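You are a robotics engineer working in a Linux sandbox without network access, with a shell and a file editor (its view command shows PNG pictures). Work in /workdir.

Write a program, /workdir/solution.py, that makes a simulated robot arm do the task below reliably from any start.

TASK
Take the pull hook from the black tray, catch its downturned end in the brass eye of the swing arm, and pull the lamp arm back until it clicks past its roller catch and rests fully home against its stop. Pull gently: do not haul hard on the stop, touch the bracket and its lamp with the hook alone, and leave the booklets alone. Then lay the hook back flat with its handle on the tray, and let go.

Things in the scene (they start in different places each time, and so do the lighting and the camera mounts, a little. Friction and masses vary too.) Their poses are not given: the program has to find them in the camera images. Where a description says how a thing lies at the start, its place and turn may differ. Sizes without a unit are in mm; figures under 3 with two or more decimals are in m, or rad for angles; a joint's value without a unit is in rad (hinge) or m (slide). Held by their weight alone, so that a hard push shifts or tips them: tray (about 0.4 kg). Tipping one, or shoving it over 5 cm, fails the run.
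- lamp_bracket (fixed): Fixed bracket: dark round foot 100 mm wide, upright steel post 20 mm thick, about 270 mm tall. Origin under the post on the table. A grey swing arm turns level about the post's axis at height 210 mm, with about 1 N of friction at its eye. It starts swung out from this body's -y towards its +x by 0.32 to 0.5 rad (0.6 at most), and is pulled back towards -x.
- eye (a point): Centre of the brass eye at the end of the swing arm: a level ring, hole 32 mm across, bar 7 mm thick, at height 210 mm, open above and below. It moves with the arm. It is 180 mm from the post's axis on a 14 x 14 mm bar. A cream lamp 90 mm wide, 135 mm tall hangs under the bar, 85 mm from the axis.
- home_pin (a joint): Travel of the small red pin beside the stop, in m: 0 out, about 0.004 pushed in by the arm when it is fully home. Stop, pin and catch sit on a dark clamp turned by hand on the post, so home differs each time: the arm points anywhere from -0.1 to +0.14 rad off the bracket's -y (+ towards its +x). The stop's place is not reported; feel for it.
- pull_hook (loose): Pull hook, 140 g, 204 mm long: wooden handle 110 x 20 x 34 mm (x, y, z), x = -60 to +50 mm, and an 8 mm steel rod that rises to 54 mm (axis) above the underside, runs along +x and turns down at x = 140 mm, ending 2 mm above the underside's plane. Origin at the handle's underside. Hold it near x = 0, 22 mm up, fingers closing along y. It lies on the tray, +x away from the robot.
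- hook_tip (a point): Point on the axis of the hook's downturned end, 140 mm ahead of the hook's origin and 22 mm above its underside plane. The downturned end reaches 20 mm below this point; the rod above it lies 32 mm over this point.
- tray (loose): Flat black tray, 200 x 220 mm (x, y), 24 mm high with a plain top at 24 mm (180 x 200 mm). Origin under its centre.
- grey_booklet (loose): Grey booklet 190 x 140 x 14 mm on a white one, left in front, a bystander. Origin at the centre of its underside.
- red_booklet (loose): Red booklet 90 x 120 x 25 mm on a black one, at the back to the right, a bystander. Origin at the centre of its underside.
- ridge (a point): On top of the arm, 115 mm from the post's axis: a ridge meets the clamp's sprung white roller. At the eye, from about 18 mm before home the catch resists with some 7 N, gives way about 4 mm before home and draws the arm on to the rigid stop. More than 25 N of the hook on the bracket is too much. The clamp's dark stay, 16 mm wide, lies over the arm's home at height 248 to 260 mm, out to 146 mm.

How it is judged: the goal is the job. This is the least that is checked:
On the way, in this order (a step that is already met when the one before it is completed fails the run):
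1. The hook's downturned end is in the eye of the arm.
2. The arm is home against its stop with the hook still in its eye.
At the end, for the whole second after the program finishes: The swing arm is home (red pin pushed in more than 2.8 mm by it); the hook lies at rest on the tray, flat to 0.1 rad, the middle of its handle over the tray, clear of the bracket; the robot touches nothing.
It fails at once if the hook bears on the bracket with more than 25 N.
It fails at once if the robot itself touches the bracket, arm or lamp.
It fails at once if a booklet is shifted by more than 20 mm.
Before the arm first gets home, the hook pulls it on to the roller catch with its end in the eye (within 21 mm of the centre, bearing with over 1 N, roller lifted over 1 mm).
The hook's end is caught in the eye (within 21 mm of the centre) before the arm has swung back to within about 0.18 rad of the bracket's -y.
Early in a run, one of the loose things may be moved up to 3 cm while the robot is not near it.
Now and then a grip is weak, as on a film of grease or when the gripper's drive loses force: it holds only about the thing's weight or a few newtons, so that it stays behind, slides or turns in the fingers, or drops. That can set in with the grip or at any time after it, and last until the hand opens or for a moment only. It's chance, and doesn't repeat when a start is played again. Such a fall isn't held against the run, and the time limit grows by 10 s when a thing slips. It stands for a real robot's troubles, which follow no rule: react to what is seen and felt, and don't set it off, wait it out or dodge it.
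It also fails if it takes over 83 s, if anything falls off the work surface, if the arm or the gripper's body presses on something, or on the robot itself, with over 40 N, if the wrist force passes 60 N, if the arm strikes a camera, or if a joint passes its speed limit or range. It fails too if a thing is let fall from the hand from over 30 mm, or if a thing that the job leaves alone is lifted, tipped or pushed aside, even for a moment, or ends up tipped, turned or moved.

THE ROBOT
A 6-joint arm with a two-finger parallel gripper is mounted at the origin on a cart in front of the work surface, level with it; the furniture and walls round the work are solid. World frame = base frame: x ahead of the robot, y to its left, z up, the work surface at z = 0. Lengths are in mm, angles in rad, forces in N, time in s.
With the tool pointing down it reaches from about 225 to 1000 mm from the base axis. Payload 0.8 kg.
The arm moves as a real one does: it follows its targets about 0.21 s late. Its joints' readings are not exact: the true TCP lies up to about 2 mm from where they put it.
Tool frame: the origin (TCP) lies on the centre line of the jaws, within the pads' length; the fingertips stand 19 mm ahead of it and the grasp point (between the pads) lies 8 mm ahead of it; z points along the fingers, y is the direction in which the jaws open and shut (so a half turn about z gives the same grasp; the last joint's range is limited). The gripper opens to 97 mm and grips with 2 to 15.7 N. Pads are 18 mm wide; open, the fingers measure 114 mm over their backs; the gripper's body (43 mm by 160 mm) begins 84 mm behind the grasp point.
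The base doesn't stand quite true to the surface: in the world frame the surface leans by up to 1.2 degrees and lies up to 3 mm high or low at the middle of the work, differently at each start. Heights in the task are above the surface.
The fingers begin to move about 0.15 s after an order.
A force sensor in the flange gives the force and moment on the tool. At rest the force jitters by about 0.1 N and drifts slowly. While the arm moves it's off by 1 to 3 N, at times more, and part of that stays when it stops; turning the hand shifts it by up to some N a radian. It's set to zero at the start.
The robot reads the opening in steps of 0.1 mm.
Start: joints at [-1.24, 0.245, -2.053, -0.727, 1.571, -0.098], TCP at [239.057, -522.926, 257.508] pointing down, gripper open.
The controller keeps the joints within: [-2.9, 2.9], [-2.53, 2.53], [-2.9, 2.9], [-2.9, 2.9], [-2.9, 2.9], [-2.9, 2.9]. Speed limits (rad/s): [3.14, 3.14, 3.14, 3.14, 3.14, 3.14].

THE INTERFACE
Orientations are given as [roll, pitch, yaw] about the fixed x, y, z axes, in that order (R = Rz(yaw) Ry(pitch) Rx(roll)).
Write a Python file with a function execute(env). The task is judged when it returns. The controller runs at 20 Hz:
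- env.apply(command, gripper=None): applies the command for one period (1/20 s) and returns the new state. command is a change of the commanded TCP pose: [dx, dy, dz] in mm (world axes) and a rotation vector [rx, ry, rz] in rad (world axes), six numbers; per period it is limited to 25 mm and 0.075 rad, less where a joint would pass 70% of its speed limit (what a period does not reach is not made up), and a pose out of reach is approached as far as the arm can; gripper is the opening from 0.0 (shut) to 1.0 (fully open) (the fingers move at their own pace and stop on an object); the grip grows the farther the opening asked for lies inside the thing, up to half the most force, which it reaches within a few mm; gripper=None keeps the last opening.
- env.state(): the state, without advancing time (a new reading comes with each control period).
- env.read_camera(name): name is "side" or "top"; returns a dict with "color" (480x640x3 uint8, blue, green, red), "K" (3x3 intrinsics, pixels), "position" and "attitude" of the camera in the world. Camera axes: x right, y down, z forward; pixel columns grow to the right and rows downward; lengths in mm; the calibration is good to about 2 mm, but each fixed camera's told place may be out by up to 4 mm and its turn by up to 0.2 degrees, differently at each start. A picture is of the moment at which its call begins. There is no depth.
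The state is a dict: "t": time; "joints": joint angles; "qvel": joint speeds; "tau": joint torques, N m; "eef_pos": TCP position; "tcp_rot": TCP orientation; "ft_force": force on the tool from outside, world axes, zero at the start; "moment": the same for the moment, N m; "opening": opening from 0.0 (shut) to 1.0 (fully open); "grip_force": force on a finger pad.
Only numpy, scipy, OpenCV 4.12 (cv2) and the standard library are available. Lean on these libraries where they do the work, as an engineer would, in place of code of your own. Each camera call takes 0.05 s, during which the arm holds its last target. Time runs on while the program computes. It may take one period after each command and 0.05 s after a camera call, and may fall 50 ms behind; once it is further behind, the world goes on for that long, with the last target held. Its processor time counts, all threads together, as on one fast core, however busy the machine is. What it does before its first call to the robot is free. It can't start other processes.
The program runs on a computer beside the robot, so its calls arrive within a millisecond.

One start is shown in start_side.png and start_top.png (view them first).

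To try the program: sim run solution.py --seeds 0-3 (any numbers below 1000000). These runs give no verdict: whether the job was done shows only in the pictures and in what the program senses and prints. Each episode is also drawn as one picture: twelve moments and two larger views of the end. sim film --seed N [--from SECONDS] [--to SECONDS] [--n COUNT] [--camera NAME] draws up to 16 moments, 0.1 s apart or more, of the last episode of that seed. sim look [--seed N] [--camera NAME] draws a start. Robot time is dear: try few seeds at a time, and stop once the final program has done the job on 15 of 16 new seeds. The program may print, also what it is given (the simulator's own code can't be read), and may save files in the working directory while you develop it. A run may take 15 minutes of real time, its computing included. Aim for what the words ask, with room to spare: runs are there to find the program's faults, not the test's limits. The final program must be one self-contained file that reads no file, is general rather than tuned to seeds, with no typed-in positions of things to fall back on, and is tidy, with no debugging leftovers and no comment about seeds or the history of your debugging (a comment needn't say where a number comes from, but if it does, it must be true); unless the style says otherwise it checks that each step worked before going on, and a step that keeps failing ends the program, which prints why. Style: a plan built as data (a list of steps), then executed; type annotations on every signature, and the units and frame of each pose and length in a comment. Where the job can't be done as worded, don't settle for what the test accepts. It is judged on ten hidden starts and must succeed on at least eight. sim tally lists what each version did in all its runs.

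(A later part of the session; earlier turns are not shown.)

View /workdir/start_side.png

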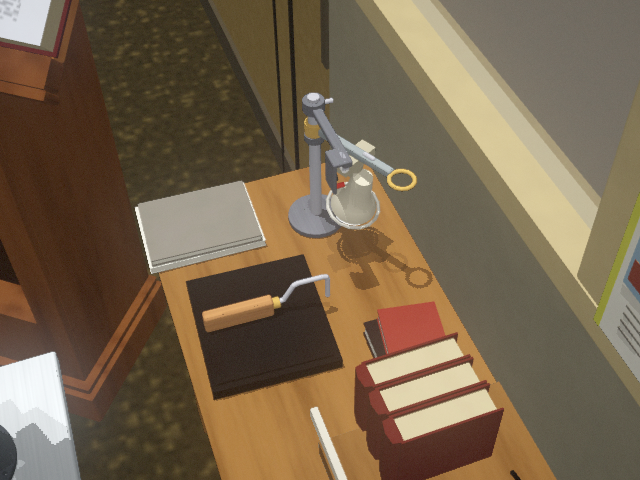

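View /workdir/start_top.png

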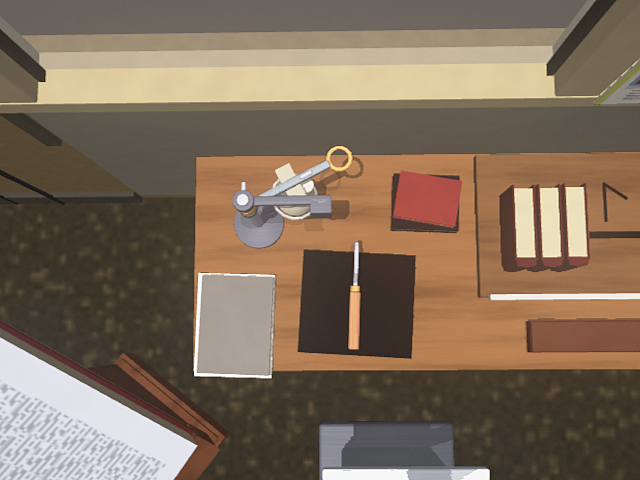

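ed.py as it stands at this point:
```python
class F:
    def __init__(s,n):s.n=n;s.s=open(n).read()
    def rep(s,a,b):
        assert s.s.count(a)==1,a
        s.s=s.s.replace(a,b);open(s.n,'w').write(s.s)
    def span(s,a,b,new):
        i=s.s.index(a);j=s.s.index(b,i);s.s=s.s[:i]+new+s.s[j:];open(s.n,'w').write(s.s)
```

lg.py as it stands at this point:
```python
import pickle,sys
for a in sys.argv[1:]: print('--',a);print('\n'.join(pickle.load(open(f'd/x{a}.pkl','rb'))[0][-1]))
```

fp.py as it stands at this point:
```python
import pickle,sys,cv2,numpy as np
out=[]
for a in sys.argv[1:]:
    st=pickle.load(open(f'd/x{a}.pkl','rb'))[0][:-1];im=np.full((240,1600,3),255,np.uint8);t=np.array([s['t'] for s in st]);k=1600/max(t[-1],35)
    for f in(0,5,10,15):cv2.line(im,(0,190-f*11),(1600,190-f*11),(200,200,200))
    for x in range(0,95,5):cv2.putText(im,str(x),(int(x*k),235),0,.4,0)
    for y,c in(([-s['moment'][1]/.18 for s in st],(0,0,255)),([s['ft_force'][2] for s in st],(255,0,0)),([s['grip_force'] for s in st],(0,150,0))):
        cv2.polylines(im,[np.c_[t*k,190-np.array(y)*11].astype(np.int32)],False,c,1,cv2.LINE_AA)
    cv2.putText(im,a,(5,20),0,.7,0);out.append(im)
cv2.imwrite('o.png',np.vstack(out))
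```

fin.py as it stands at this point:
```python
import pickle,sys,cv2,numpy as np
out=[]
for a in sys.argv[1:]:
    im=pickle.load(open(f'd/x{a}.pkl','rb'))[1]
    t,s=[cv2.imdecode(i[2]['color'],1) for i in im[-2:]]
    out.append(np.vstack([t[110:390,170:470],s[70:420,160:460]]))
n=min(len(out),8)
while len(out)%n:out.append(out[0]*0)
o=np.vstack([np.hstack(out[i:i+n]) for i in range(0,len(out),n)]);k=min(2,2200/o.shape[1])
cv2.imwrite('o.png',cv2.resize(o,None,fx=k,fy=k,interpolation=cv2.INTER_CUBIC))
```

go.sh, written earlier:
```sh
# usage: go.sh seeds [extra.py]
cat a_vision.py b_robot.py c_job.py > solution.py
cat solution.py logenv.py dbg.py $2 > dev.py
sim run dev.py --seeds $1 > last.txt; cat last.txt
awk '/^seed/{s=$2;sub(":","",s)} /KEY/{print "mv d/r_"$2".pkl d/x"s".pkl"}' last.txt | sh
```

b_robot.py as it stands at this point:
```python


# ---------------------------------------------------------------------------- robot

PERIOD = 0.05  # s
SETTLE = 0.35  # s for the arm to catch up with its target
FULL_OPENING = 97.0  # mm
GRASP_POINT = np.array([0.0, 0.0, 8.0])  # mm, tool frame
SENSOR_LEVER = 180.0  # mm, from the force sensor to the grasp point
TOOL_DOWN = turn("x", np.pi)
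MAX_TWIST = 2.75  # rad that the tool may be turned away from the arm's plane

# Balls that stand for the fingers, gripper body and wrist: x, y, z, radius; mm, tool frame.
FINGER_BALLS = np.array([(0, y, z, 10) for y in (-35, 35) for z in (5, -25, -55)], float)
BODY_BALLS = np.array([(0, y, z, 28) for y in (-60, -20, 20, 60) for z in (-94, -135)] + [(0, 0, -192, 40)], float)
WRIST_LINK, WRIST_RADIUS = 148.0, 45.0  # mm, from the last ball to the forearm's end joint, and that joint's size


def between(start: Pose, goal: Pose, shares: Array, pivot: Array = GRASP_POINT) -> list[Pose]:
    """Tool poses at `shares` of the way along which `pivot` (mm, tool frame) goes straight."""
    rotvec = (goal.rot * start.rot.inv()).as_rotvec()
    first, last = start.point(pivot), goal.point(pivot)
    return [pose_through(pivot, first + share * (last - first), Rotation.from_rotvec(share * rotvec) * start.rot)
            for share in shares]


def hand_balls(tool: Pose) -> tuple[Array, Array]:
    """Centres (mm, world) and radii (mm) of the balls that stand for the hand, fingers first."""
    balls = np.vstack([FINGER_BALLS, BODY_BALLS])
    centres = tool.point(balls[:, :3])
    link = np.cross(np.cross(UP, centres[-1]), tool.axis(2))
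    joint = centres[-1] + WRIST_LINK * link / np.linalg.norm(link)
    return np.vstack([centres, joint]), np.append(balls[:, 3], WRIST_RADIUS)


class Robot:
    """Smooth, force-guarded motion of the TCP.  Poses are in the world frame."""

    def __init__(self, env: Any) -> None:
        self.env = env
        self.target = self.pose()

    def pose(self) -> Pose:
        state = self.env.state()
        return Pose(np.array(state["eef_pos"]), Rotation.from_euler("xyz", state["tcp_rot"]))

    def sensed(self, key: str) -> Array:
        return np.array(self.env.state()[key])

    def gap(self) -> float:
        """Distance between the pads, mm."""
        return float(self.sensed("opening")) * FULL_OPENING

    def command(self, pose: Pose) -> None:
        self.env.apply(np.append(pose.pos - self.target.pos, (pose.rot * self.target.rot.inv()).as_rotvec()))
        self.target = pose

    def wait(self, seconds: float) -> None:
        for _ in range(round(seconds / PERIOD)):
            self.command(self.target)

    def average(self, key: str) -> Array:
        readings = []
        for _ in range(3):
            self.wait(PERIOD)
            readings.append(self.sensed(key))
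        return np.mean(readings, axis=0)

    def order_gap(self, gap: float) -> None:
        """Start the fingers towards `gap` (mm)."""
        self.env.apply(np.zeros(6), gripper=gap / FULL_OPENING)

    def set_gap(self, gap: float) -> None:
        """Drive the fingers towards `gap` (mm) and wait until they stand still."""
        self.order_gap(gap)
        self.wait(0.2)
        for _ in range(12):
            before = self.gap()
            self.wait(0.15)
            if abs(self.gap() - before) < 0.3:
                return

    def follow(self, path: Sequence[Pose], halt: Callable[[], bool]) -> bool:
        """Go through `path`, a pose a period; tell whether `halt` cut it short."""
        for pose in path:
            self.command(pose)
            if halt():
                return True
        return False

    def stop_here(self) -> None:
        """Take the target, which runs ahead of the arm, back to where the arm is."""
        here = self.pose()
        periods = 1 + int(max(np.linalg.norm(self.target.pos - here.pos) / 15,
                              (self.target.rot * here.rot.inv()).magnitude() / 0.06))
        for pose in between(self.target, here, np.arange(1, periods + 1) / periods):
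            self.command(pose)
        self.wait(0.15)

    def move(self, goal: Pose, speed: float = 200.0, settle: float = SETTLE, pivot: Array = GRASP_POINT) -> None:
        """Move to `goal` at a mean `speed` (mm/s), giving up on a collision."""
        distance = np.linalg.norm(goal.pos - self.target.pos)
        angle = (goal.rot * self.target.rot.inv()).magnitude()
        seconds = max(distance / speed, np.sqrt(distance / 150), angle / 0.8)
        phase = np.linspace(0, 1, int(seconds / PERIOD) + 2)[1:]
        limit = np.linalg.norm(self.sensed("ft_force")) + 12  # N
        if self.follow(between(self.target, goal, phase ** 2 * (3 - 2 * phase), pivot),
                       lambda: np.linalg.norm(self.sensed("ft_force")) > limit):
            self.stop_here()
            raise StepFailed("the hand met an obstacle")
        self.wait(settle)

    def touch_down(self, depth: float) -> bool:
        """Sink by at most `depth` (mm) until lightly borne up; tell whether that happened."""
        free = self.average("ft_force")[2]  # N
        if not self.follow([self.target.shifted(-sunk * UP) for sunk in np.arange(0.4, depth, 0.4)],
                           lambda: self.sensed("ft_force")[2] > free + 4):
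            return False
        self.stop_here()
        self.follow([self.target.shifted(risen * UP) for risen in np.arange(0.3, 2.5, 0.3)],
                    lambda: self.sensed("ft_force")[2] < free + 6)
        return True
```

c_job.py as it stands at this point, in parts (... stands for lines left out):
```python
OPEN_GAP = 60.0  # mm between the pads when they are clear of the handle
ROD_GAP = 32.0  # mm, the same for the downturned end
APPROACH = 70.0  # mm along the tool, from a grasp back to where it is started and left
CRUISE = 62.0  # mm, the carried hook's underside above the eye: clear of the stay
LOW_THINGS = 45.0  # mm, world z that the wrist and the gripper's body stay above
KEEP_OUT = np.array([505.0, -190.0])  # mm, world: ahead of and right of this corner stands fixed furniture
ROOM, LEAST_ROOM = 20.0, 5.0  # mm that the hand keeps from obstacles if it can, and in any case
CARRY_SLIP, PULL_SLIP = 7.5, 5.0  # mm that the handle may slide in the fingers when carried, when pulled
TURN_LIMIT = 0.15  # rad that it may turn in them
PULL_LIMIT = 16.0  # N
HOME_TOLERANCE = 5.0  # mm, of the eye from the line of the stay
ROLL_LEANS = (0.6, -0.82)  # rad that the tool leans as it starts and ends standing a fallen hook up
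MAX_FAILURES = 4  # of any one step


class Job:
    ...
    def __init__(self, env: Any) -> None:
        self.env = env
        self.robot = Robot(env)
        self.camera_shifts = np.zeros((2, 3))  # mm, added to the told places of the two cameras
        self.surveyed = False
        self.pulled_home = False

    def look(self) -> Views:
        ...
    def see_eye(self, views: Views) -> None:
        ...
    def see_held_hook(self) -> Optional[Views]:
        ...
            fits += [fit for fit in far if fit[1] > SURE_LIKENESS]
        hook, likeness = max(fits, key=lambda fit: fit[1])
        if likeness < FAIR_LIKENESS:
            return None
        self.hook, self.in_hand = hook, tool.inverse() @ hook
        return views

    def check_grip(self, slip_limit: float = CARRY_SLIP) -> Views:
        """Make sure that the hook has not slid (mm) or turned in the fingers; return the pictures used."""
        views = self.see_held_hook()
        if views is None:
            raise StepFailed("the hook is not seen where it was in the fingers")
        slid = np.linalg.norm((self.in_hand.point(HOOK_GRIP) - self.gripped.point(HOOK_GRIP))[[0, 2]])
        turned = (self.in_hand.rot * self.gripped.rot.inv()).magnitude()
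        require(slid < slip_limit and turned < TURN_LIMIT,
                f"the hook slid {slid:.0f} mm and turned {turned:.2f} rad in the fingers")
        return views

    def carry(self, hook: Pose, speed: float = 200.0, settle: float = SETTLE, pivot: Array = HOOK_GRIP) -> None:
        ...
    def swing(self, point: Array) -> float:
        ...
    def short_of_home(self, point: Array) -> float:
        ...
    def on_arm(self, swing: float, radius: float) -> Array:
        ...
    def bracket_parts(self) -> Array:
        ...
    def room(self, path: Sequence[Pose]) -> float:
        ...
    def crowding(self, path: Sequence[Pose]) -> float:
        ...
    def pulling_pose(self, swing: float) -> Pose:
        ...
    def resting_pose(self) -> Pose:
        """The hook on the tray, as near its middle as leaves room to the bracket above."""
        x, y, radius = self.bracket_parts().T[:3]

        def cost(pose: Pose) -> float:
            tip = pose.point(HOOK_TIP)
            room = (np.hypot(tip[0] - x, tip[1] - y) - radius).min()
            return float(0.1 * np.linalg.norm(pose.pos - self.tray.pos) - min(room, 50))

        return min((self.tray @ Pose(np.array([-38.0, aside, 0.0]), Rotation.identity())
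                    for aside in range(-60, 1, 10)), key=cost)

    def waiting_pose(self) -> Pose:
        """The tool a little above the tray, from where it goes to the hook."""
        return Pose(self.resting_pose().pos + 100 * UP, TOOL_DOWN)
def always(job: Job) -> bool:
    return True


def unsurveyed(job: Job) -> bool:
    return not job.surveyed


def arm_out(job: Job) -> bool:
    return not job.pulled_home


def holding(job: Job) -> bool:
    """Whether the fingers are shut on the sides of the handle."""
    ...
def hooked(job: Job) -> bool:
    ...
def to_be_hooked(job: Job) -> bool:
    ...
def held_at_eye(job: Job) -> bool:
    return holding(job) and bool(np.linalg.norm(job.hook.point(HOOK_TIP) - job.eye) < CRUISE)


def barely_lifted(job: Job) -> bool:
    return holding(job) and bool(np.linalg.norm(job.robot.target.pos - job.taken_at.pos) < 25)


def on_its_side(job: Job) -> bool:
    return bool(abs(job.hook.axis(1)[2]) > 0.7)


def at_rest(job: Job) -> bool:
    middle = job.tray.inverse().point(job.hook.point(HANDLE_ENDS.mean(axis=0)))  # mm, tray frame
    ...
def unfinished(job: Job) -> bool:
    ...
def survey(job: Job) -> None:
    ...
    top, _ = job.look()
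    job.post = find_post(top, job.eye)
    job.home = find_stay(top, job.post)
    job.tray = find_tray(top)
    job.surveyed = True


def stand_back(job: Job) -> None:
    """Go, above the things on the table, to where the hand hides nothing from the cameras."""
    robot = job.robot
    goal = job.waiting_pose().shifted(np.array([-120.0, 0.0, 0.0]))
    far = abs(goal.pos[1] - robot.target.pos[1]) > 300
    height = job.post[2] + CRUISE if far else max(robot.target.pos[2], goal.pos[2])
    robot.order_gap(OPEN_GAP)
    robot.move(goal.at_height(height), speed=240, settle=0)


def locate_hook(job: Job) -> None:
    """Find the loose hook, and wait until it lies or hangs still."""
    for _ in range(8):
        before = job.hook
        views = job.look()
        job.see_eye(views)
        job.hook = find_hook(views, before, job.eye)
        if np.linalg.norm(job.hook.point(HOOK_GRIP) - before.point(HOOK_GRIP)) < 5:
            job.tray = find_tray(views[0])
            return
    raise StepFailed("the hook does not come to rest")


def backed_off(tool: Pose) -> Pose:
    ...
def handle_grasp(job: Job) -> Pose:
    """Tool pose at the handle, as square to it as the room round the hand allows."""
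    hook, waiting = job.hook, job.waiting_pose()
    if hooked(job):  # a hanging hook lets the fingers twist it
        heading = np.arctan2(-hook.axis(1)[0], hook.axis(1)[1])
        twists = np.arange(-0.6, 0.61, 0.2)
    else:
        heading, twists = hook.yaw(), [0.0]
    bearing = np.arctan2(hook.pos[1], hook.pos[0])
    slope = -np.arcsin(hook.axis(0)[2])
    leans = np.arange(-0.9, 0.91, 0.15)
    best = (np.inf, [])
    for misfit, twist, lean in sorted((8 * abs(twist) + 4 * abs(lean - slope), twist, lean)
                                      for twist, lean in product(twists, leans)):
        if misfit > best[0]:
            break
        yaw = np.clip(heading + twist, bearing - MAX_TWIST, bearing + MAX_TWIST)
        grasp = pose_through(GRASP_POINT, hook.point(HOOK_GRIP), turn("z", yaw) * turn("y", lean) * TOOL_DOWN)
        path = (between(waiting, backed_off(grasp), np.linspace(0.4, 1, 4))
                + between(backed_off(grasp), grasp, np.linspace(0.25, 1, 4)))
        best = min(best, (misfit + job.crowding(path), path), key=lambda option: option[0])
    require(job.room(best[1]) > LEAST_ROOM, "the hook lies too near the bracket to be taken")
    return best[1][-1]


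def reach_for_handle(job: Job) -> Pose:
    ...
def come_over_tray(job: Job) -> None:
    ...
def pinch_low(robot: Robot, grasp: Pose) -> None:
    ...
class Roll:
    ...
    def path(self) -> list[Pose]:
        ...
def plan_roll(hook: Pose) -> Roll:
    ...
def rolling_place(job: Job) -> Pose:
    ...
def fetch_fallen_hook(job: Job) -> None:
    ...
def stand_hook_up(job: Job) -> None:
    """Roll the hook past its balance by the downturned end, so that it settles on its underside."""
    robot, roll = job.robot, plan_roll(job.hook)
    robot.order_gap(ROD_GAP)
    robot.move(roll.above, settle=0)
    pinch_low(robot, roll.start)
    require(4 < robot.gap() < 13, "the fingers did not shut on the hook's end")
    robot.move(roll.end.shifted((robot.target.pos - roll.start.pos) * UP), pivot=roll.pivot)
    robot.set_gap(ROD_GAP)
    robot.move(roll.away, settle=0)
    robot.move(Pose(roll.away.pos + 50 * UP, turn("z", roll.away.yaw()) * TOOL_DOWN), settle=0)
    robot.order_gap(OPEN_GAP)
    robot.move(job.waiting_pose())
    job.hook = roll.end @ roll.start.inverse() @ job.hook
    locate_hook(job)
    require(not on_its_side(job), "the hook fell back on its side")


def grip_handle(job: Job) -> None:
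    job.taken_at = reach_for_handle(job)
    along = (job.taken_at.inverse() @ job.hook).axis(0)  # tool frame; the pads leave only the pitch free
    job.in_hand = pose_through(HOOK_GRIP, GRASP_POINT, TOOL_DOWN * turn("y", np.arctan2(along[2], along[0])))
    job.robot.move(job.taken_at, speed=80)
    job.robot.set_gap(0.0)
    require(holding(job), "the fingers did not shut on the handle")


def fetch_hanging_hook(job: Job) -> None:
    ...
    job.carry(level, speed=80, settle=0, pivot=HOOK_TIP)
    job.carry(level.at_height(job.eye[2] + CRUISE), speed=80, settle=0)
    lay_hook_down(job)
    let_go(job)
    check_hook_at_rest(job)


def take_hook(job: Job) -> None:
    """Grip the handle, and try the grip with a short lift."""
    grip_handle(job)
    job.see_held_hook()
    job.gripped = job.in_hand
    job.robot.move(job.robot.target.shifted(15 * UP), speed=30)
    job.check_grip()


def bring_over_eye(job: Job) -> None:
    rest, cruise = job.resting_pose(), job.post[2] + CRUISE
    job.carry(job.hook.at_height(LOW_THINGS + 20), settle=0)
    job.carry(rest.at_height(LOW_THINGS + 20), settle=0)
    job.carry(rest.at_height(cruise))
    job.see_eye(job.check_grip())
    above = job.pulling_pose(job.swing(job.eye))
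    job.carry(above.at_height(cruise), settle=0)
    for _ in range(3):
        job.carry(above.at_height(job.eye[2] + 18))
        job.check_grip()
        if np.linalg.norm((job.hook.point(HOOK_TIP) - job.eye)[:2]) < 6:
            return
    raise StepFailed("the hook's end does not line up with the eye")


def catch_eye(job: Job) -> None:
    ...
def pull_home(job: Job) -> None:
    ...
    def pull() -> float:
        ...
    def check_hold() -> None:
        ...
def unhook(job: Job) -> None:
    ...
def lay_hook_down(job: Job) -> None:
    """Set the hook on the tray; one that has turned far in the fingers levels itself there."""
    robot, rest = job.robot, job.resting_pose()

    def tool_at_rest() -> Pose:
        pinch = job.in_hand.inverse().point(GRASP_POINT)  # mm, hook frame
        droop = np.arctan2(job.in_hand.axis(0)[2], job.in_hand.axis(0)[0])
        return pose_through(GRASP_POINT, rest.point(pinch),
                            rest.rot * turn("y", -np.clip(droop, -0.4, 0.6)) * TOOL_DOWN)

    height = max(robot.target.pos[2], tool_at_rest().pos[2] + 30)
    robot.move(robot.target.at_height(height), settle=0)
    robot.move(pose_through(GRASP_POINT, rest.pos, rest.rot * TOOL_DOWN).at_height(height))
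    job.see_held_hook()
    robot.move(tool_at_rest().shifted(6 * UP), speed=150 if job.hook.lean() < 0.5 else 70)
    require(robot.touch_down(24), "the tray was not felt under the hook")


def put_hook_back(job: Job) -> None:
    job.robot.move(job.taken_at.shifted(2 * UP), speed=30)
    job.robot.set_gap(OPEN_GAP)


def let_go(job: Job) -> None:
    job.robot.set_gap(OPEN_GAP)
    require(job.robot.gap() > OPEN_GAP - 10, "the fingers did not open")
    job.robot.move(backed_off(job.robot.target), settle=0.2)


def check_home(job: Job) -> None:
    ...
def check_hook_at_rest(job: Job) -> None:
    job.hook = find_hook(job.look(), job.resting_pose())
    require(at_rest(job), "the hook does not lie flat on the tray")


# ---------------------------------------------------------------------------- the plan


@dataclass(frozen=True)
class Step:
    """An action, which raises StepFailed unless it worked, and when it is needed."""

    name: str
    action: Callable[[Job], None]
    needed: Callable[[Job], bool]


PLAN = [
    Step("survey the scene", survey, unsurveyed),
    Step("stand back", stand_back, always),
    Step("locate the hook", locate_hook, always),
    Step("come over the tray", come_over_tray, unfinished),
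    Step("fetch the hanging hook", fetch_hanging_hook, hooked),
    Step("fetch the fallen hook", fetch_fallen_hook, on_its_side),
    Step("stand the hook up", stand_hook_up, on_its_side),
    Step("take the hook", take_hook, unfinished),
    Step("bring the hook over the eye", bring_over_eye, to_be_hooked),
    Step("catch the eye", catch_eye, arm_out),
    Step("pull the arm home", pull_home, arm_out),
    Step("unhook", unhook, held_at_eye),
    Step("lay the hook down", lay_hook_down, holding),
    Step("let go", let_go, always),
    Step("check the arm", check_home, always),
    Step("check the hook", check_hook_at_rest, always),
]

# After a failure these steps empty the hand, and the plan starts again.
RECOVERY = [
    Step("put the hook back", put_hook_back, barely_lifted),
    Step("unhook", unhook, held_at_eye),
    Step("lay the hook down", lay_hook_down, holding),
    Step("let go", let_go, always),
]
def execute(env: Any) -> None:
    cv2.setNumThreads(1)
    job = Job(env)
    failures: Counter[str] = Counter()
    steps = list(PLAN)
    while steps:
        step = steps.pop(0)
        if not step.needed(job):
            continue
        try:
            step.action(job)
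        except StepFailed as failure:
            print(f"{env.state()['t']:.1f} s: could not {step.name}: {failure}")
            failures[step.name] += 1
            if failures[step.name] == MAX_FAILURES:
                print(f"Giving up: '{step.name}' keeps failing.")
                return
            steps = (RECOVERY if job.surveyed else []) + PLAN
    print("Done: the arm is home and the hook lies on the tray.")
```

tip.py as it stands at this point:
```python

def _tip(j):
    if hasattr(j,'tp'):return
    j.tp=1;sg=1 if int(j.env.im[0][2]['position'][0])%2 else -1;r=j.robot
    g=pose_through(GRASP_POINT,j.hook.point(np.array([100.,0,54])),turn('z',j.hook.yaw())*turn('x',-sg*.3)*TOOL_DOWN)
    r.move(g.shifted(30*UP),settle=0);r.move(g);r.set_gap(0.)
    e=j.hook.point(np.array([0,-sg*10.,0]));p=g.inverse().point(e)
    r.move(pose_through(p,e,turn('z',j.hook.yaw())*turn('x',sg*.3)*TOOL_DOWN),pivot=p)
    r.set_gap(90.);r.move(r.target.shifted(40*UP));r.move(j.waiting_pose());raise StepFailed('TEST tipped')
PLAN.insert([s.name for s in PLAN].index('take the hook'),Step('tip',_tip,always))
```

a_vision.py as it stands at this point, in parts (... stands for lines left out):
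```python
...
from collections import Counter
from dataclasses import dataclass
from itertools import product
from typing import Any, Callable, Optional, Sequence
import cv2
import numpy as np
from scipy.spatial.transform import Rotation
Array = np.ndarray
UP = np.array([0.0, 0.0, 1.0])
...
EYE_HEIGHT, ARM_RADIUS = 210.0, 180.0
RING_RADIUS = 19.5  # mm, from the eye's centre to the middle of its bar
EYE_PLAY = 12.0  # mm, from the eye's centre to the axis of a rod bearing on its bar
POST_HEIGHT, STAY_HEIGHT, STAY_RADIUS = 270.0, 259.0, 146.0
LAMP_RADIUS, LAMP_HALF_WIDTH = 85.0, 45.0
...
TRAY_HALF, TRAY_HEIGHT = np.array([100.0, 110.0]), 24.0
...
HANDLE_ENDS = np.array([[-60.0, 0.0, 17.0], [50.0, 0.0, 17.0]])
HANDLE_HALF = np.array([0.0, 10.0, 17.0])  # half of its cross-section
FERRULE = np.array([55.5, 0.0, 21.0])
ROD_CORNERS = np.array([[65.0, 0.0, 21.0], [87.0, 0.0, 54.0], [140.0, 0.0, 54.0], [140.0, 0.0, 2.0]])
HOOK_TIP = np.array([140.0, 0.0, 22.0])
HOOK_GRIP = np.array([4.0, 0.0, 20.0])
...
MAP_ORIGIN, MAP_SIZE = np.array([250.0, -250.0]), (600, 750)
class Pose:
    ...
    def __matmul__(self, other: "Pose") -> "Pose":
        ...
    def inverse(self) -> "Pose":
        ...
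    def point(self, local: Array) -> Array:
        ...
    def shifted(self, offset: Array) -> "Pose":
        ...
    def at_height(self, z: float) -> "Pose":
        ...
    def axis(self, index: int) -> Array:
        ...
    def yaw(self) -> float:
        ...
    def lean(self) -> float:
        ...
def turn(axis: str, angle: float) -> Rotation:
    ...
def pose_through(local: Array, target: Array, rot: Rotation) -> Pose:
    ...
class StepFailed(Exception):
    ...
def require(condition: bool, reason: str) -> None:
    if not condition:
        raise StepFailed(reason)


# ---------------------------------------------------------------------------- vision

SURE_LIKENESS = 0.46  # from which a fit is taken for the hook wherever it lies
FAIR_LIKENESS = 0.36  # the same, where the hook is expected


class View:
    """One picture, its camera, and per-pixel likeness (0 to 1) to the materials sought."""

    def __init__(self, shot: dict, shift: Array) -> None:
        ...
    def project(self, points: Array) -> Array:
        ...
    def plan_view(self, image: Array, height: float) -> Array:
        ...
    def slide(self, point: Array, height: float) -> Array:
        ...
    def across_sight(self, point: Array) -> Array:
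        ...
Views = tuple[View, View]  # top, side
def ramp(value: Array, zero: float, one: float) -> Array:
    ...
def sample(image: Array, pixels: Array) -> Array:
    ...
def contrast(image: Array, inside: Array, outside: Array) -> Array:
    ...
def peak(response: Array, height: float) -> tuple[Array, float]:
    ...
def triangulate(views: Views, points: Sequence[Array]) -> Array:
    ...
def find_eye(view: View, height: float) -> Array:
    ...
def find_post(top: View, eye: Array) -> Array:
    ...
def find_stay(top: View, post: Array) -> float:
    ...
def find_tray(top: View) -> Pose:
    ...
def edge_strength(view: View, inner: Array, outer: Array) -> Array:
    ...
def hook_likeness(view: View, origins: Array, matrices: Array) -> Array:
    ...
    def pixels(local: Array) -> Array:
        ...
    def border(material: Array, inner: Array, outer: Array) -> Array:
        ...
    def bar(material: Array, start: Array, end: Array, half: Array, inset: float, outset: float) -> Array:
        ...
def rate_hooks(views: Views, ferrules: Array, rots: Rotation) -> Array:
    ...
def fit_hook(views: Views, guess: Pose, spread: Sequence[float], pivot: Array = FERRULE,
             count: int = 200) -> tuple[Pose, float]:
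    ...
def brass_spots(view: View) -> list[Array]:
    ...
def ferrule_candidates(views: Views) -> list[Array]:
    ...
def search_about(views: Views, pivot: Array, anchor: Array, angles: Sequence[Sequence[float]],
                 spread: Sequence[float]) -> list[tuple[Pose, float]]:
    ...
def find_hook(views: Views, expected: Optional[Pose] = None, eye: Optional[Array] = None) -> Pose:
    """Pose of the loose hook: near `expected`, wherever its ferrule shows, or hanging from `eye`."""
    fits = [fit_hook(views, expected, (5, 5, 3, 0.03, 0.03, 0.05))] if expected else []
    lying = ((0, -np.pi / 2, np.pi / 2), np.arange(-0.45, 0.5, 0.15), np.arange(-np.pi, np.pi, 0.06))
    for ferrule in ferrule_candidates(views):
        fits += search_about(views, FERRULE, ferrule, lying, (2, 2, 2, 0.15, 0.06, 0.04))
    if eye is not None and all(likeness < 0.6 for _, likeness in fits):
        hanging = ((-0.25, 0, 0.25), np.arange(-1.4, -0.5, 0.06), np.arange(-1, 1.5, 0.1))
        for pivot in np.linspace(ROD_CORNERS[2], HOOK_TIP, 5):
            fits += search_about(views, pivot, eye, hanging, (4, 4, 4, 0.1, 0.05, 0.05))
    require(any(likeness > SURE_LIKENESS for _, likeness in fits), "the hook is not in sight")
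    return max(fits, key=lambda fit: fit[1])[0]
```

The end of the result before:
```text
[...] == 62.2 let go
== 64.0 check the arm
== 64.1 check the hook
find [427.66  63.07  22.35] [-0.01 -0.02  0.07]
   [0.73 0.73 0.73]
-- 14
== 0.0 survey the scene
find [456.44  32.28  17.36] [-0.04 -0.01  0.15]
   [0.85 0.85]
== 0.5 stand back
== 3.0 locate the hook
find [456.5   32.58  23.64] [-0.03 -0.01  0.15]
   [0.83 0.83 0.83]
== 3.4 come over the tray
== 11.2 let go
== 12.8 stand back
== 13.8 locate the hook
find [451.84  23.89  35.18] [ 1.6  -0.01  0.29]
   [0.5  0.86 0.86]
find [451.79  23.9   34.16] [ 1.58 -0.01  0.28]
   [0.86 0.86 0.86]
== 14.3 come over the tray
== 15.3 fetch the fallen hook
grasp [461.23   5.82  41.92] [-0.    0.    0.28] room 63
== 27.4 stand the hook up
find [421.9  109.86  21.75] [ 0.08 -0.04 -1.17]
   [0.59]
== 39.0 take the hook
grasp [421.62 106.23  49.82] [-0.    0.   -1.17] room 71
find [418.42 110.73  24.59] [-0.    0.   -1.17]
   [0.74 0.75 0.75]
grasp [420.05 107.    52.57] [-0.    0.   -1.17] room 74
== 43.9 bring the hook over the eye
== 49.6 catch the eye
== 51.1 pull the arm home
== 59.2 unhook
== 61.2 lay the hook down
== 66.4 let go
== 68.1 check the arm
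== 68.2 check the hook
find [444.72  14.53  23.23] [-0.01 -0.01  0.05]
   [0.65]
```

```bash
cd /workdir; python3 - <<'E'
from ed import F
f=F('b_robot.py')
f.rep("giving up on a collision.","giving up on a collision or a lost load.")
f.span("        limit = np.linalg","        self.wait(settle)",'''        force_limit = np.linalg.norm(self.sensed("ft_force")) + 12  # N
        least_gap = self.gap() - 7 if self.sensed("grip_force") > 0.3 else -np.inf  # mm
        if self.follow(between(self.target, goal, phase ** 2 * (3 - 2 * phase), pivot),
                       lambda: np.linalg.norm(self.sensed("ft_force")) > force_limit or self.gap() < least_gap):
            self.stop_here()
            raise StepFailed("the hook fell from the fingers" if self.gap() < least_gap else "the hand met an obstacle")
''')
f=F('c_job.py')
f.rep('''    robot.order_gap(OPEN_GAP)
    robot.move(goal.at_height(height), speed=240, settle=0)
''','''    robot.move(goal.at_height(height), speed=240, settle=0)
    robot.order_gap(OPEN_GAP)
''')
f.rep('''    Step("let go", let_go, always),
]''','''    Step("let go", let_go, hand_low),
]''')
f.rep("def on_its_side",'''def hand_low(job: Job) -> bool:
    return bool(job.robot.target.pos[2] < job.waiting_pose().pos[2] - 10)


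def on_its_side''')
f.rep('''    hook, waiting = job.hook, job.waiting_pose()
''','''    hook = job.hook.at_height(TRAY_HEIGHT) if at_rest(job) else job.hook
    waiting = job.waiting_pose()
''')
F('tip.py').rep("sg=1 if int(j.env.im[0][2]['position'][0])%2 else -1","sg=-1")
E
sh go.sh 8 tip.py; python3 lg.py 8 | grep -v lik | tail -42; sh go.sh 5-12 | grep -v -e KEY -e drawn; python3 fp.py 5 6 7 8 9 10 11 12; cp o.png o2.png; python3 fin.py 5 6 7 8 9 10 11 12
```

View /workdir/o.png

View /workdir/o2.png

```text
seed 8: stopped at 93.01 s: out of time (93.01 s, 4.62 s of it while the program computed)
  peaks (forces smoothed over 0.04 s; joint_speed as a share of its limit): {'wrist_N': 13.21, 'joint_speed': 0.59}
  printed:
    11.0 s: could not tip: TEST tipped
    60.6 s: could not pull the arm home: the hook slid 9 mm and turned 0.10 rad in the fingers
    75.3 s: could not take the hook: the hook slid 14 mm and turned 0.00 rad in the fingers
seed 8 drawn, picture: /workdir/pics/film_47_8.png
1 run
-- 8
seed 5: ran (40.99 s, 1.49 s of it while the program computed)
  peaks (forces smoothed over 0.04 s; joint_speed as a share of its limit): {'wrist_N': 10.4, 'joint_speed': 0.32}
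  printed:
    8.1 s: could not take the hook: the hook slid 14 mm and turned 0.01 rad in the fingers
    Done: the arm is home and the hook lies on the tray.
seed 6: ran (34.13 s, 2.23 s of it while the program computed)
  peaks (forces smoothed over 0.04 s; joint_speed as a share of its limit): {'wrist_N': 10.77, 'joint_speed': 0.29}
  printed:
    Done: the arm is home and the hook lies on the tray.
seed 7: ran (29.37 s, 1.07 s of it while the program computed)
  peaks (forces smoothed over 0.04 s; joint_speed as a share of its limit): {'wrist_N': 10.82, 'joint_speed': 0.29}
  printed:
    Done: the arm is home and the hook lies on the tray.
seed 8: ran (32.98 s, 1.63 s of it while the program computed)
  peaks (forces smoothed over 0.04 s; joint_speed as a share of its limit): {'wrist_N': 10.85, 'joint_speed': 0.31}
  printed:
    Done: the arm is home and the hook lies on the tray.
seed 9: ran (31.78 s, 2.08 s of it while the program computed)
  peaks (forces smoothed over 0.04 s; joint_speed as a share of its limit): {'wrist_N': 10.49, 'joint_speed': 0.29}
  printed:
    Done: the arm is home and the hook lies on the tray.
seed 10: ran (33.07 s, 1.27 s of it while the program computed)
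  peaks (forces smoothed over 0.04 s; joint_speed as a share of its limit): {'wrist_N': 10.4, 'joint_speed': 0.28}
  printed:
    Done: the arm is home and the hook lies on the tray.
seed 11: ran (29.98 s, 1.03 s of it while the program computed)
  peaks (forces smoothed over 0.04 s; joint_speed as a share of its limit): {'wrist_N': 10.91, 'joint_speed': 0.33}
  printed:
    Done: the arm is home and the hook lies on the tray.
seed 12: ran (31.72 s, 1.18 s of it while the program computed)
  peaks (forces smoothed over 0.04 s; joint_speed as a share of its limit): {'wrist_N': 11.26, 'joint_speed': 0.31}
  printed:
    Done: the arm is home and the hook lies on the tray.
8 run
Traceback (most recent call last):
  File "/workdir/lg.py", line 2, in <module>
    for a in sys.argv[1:]: print('--',a);print('\n'.join(pickle.load(open(f'd/x{a}.pkl','rb'))[0][-1]))
                                                                     ~~~~^^^^^^^^^^^^^^^^^^^^
FileNotFoundError: [Errno 2] No such file or directory: 'd/x8.pkl'
```

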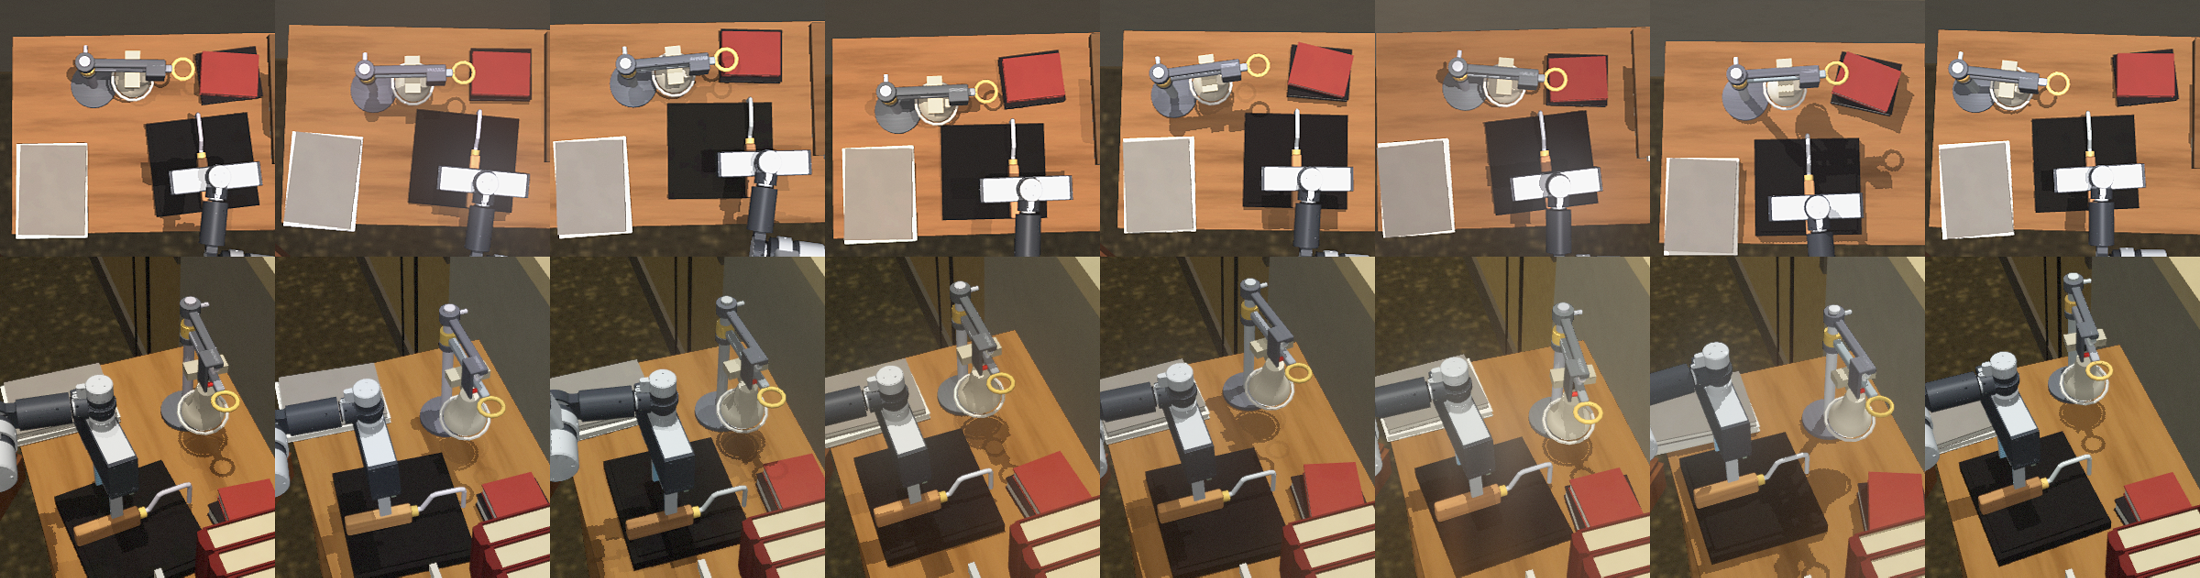

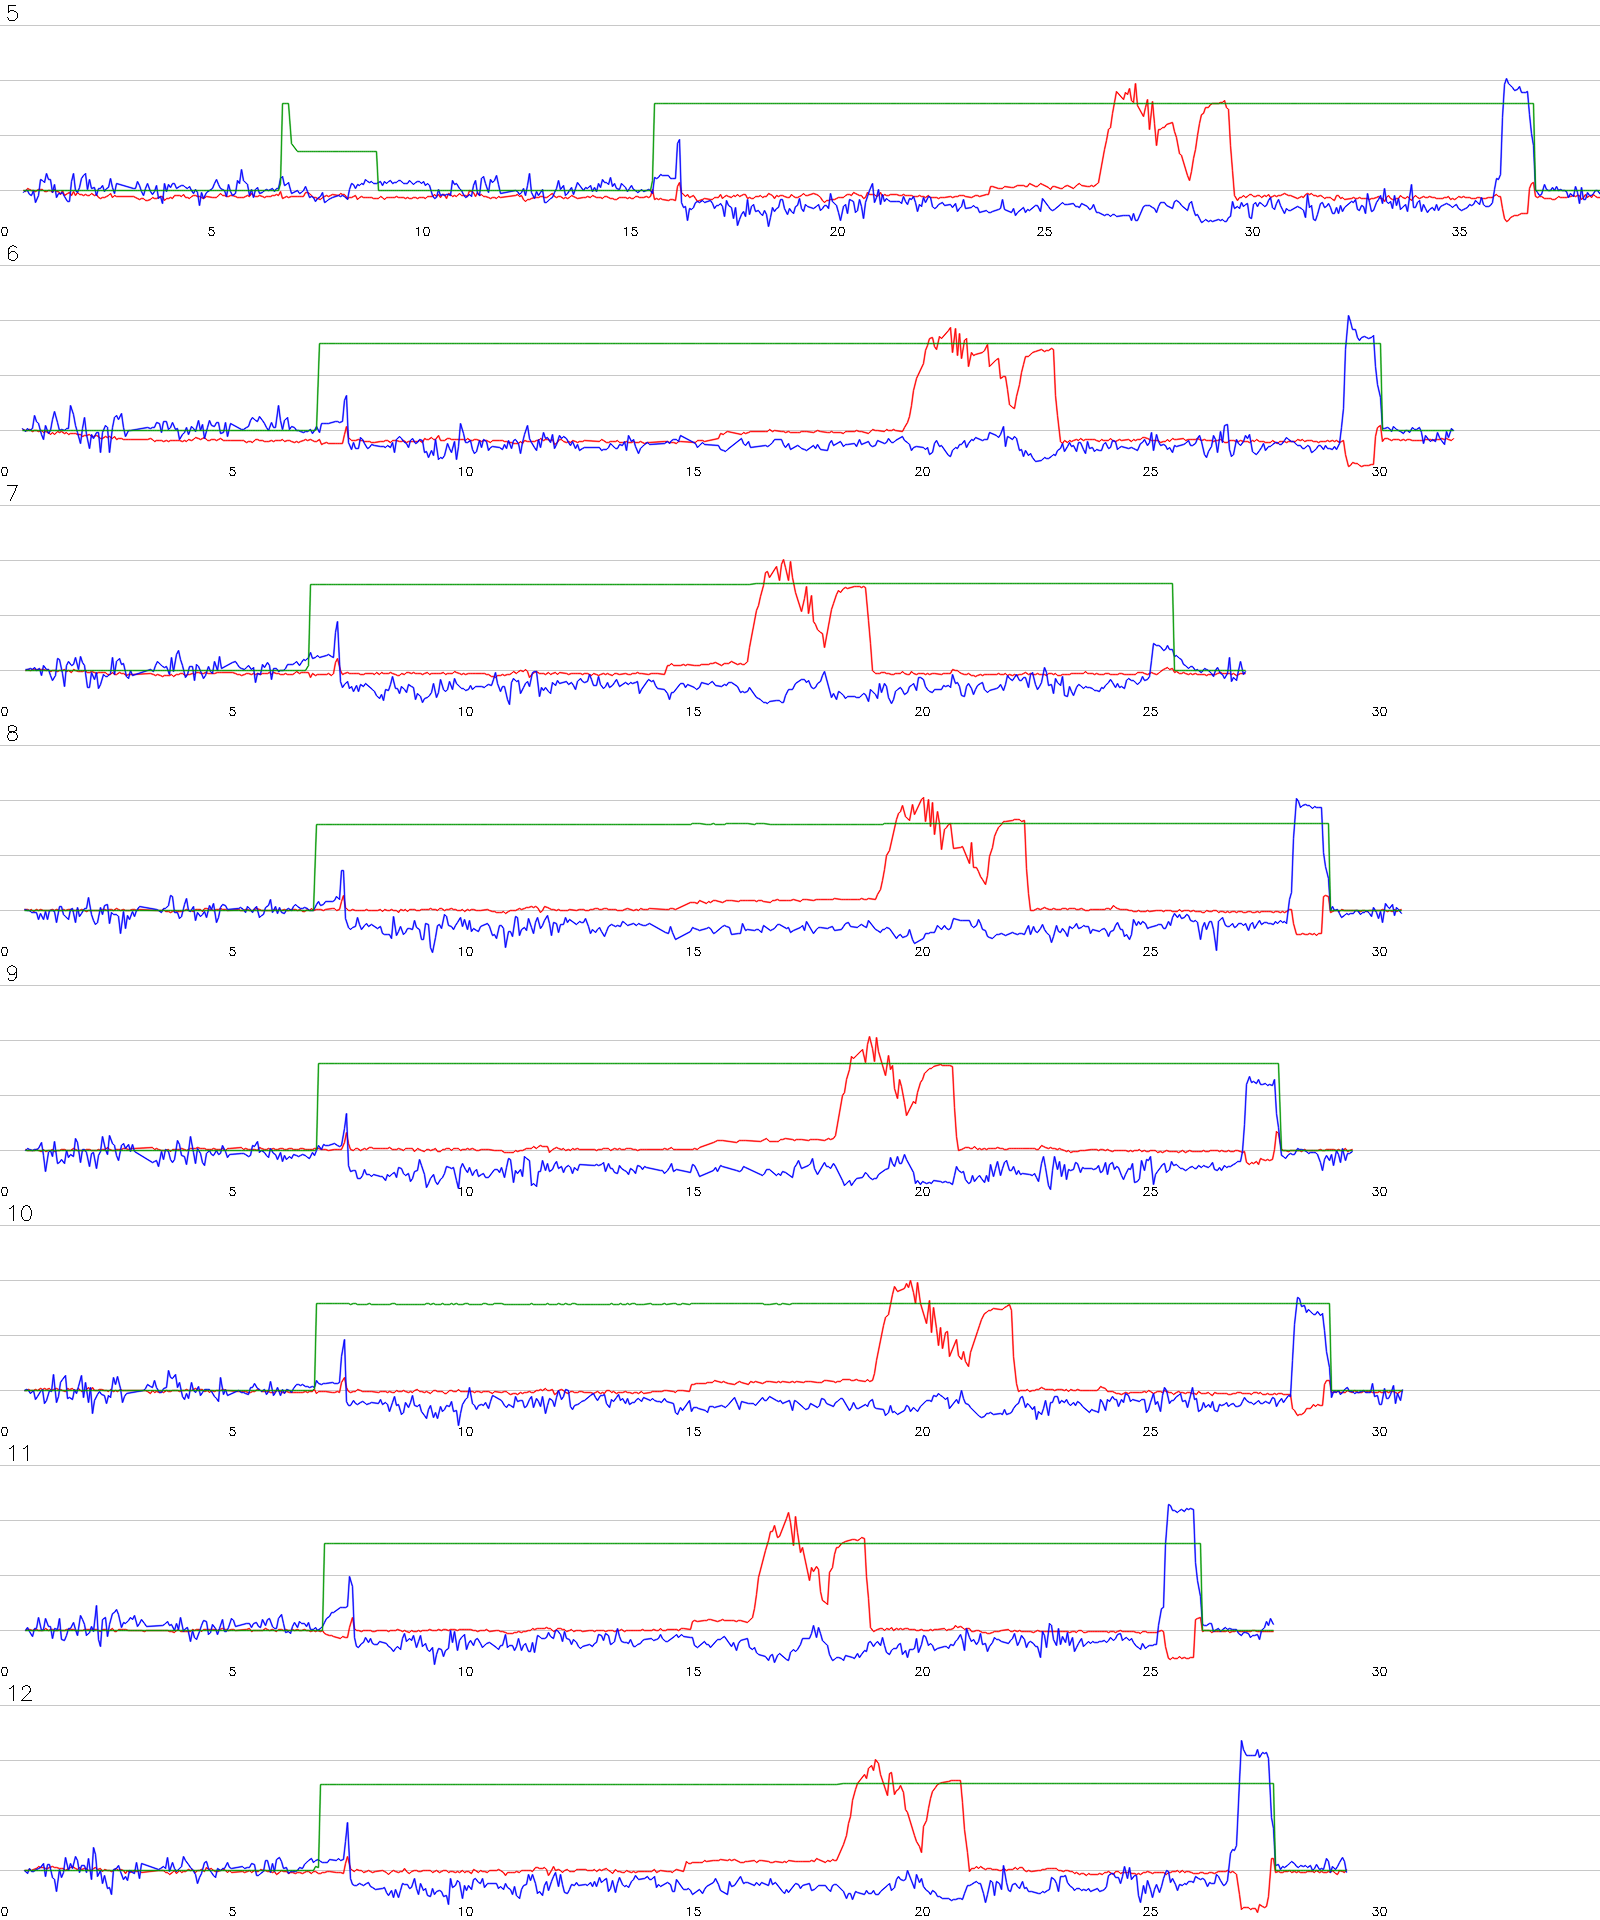

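```bash
cd /workdir; cat > mg.py <<'E'
import pickle,sys,re,numpy as np
A=lambda s:np.array(s.split(),float)
for a in sys.argv[1:]:
    L=pickle.load(open(f'd/x{a}.pkl','rb'))[0][-1];r=[];f=[]
    for l in L:
        if l[:2]=='==':ph=l.split()[2]
        m=re.match(r'\S+ lik \[(.*?)\] slid \[(.*?)\] turn \[(.*?)\].*short (\S+)',l)
        if m:r.append((ph=='pull',A(m[1]).max(),np.hypot(*A(m[2])[[0,2]])*(ph!='take'),abs(A(m[3])).max(),float(m[4])))
        m=re.match(r'find \[(.*?)\]',l)
        if m:f.append(A(m[1]))
    r=np.array(r);print(a,'lik %.2f slid carry %.1f pull %.1f turn %.2f short %.1f'%(r[:,1].min(),r[r[:,0]==0,2].max(),r[r[:,0]==1,2].max(),r[:,3].max(),r[-1,4]),'moved',np.linalg.norm(np.diff(f[:-1],axis=0)[:,:2],axis=1).round())
E
python3 mg.py 5 6 7 8 9 10 11 12
python3 - <<'E'
from ed import F
f=F('c_job.py')
f.span("def take_hook","def bring_over_eye",'''def take_hook(job: Job) -> None:
    """Grip the handle, and try the grip with a short lift."""
    grip_handle(job)
    job.see_held_hook()
    job.gripped = job.in_hand
    job.require_grip_force()
    job.robot.move(job.robot.target.shifted(15 * UP), speed=30)
    job.check_grip()


''')
f.rep("    def check_grip(",'''    def require_grip_force(self) -> None:
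        require(self.robot.sensed("grip_force") > FIRM_GRIP, "the gripper has lost force")

    def check_grip(''')
f.rep('''rad in the fingers")
''','''rad in the fingers")
        self.require_grip_force()
''')
f.rep("PULL_LIMIT = 16.0  # N","FIRM_GRIP = 5.5  # N on a pad\nPULL_LIMIT = 16.0  # N")
f.rep("[-38.0, aside","[-44.0, aside")
f.span("def put_hook_back","def let_go",'''def put_hook_back(job: Job) -> None:
    """Lower a hook that has hardly left its place, as far as it came up with the fingers."""
    sunk = (job.taken_at @ job.in_hand).point(HOOK_GRIP)[2] - (job.taken_at @ job.gripped).point(HOOK_GRIP)[2]
    job.robot.move(job.taken_at.shifted(np.clip(-sunk, 0, 15) * UP), speed=30)


''')
f.rep("    job.robot.move(job.taken_at, speed=80)\n","    job.gripped = job.in_hand\n    job.robot.move(job.taken_at, speed=80)\n")
f.rep("def stand_back(",'''def glance_under_hand(job: Job) -> None:
    """See whether the hook just let go of lies flat on the tray, which saves a search for it."""
    job.hook, likeness = fit_hook(job.look(), job.hook, NEARBY)
    job.located = likeness > CLEAR_LIKENESS and at_rest(job)


def stand_back(''')
f.rep("        self.pulled_home = False\n","        self.located = False\n        self.pulled_home = False\n")
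f.rep("def arm_out(",'''def unlocated(job: Job) -> bool:
    return not job.located


def arm_out(''')
f.rep("stand_back, always","stand_back, unlocated");f.rep("locate_hook, always","locate_hook, unlocated")
f.rep('''            job.tray = find_tray(views[0])
            return''','''            job.tray, job.located = find_tray(views[0]), True
            return''')
f.rep('''let_go, hand_low),
''','''let_go, hand_low),
    Step("glance under the hand", glance_under_hand, always),
''')
f.rep("            steps = (RECOVERY","            job.located = False\n            steps = (RECOVERY")
f.rep('''    require(robot.touch_down(24), "the tray was not felt under the hook")
''','''    require(robot.touch_down(24), "the tray was not felt under the hook")
    job.hook = rest
''')
f.rep("find_hook(job.look(), job.resting_pose())","find_hook(job.look(), job.hook)")
f=F('a_vision.py')
f.rep("(5, 5, 3, 0.03, 0.03, 0.05))","NEARBY)")
f.rep("likeness < 0.6 for","likeness < CLEAR_LIKENESS for")
f.rep("SURE_LIKENESS = ","NEARBY = (5, 5, 3, 0.03, 0.03, 0.05)  # mm and rad, hook frame: doubt about a loose hook's known pose\nCLEAR_LIKENESS = 0.6  # from which no other fit need be sought\nSURE_LIKENESS = ")
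E
cat > weak.py <<'E'

_ap=LogEnv.apply
def _apply(s,c,gripper=None):
    d=s.__dict__.setdefault('dn',set())
    for n,T,g in(('take the hook',3.1,19.6),('pull the arm home',1.,19.)):
        if s.phase[0]==n and s.e.state()['t']>T+s.phase[1] and n not in d and gripper is None: d.add(n);gripper=g/97
    return _ap(s,c,gripper)
LogEnv.apply=_apply
FIRM_GRIP=0
E
sh go.sh 13,15 weak.py; python3 lg.py 13 | cut -c1-150 | head -75
```

```text
5 lik 0.50 slid carry 2.1 pull 2.5 turn 0.03 short -0.6 moved [0. 1. 1. 1.]
6 lik 0.44 slid carry 2.1 pull 3.8 turn 0.03 short -2.2 moved [0. 0.]
7 lik 0.48 slid carry 1.8 pull 2.6 turn 0.03 short -0.1 moved [0. 1.]
8 lik 0.46 slid carry 3.5 pull 3.1 turn 0.06 short -2.0 moved [0. 1.]
9 lik 0.43 slid carry 1.4 pull 1.1 turn 0.04 short 1.1 moved [0. 0.]
10 lik 0.48 slid carry 1.0 pull 1.9 turn 0.05 short 0.8 moved [0. 2.]
11 lik 0.48 slid carry 1.8 pull 1.4 turn 0.06 short 2.1 moved [0. 0.]
12 lik 0.48 slid carry 3.4 pull 1.5 turn 0.05 short -1.1 moved [1. 1.]
seed 13: ran (30.4 s, 1.15 s of it while the program computed)
  peaks (forces smoothed over 0.04 s; joint_speed as a share of its limit): {'wrist_N': 10.66, 'joint_speed': 0.29}
  printed:
    Done: the arm is home and the hook lies on the tray.
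    KEY 451.438
seed 15: ran (33.15 s, 1.25 s of it while the program computed)
  peaks (forces smoothed over 0.04 s; joint_speed as a share of its limit): {'wrist_N': 10.57, 'joint_speed': 0.29}
  printed:
    Done: the arm is home and the hook lies on the tray.
    KEY 407.983
seed 13 drawn, picture: /workdir/pics/film_57_13.png
seed 15 drawn, picture: /workdir/pics/film_57_15.png
2 run
-- 13
== 0.0 survey the scene
find [444.41  71.71  26.25] [0.   0.01 0.06]
   [0.85 0.85]
== 0.5 stand back
== 3.0 locate the hook
find [444.38  71.69  24.03] [-0.    0.01  0.06]
   [0.85 0.85 0.85]
== 3.3 come over the tray
== 4.4 take the hook
grasp [448.55  71.93  51.96] [-0.    0.    0.06] room 73
find [444.64  72.29  22.88] [ 0.   -0.    0.05]
   [0.68 0.68 0.68]
grasp [448.59  72.46  52.01] [0.   0.   0.05] room 73
7.30 lik [0.66] slid [-0.04 -2.46  2.1 ] turn [ 0. -0.  0.] gf 7.8 tip-eye [-103.46  -51.57 -161.96] short 35.3
8.30 lik [0.66] slid [ 0.9  -0.17  0.23] turn [ 0.   -0.02  0.  ] gf 7.9 tip-eye [-103.15  -51.4  -150.8 ] short 35.3
== 8.3 bring the hook over the eye
10.90 lik [0.62] slid [ 0.57  0.44 -1.24] turn [ 0.   -0.02 -0.  ] gf 7.8 tip-eye [-107.77  -84.38   83.15] short 35.3
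12.85 lik [0.57] slid [ 0.43 -0.2   0.13] turn [ 0.   -0.03 -0.  ] gf 7.9 tip-eye [ 0.18  0.43 40.37] short 35.3
== 12.8 catch the eye
14.15 lik [0.56] slid [ 0.51 -0.26  0.56] turn [ 0.   -0.02 -0.  ] gf 7.8 tip-eye [0.06 0.78 3.47] short 35.3
== 14.2 pull the arm home
14.65 lik [0.56] slid [0.27 0.02 1.09] turn [-0.    0.01  0.  ] gf 7.8 tip-eye [-0.88  0.31  2.33] short 35.3
15.00 lik [0.56] slid [ 0.18 -0.3  -0.91] turn [ 0.    0.01 -0.  ] gf 7.9 tip-eye [-7.09 -2.66  2.87] short 35.3
15.30 lik [0.58] slid [ 0.14 -0.17 -1.11] turn [ 0.    0.01 -0.  ] gf 7.9 tip-eye [-10.76  -5.11   4.76] short 34.4
15.60 lik [0.58] slid [ 0.38 -0.14 -1.23] turn [ 0.    0.01 -0.  ] gf 7.9 tip-eye [-10.68  -3.82   5.23] short 29.3
15.95 lik [0.58] slid [-0.12 -0.08 -0.62] turn [ 0. -0. -0.] gf 7.9 tip-eye [-10.96  -2.67   3.13] short 23.0
16.35 lik [0.6] slid [ 0.36 -0.01 -0.54] turn [ 0. -0. -0.] gf 7.9 tip-eye [-10.47  -2.6    3.19] short 16.9
16.80 lik [0.61] slid [ 0.28 -0.21 -1.13] turn [ 0.   -0.01 -0.  ] gf 7.8 tip-eye [-11.86  -1.92   5.27] short 14.7
17.35 lik [0.62] slid [ 0.46 -0.   -0.6 ] turn [ 0.   -0.02 -0.  ] gf 7.8 tip-eye [-11.24  -1.68   4.93] short 9.6
18.00 lik [0.61] slid [ 1.04  0.18 -1.07] turn [ 0.   -0.01 -0.  ] gf 7.8 tip-eye [-10.83  -2.16   6.45] short 4.7
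18.45 lik [0.62] slid [ 0.89  0.05 -1.08] turn [ 0.   -0.01 -0.  ] gf 7.8 tip-eye [-11.31  -1.2    4.67] short 2.6
19.25 lik [0.62] slid [ 1.29 -0.12 -0.89] turn [ 0.   -0.03 -0.  ] gf 7.9 tip-eye [-11.18  -1.24   2.46] short -2.4
== 19.2 unhook
21.15 lik [0.62] slid [ 1.82  0.09 -0.81] turn [ 0.   -0.03 -0.  ] gf 7.8 tip-eye [-3.34  0.01 78.  ] short -2.4
== 21.1 lay the hook down
22.50 lik [0.63] slid [ 1.32  0.42 -0.72] turn [ 0.   -0.02 -0.  ] gf 7.8 tip-eye [-70.87 -74.27  76.8 ] short -2.4
== 26.4 let go
== 28.1 check the arm
== 28.2 check the hook
find [442.35  37.33  23.46] [-0.01  0.    0.07]
   [0.71 0.71 0.71]
```

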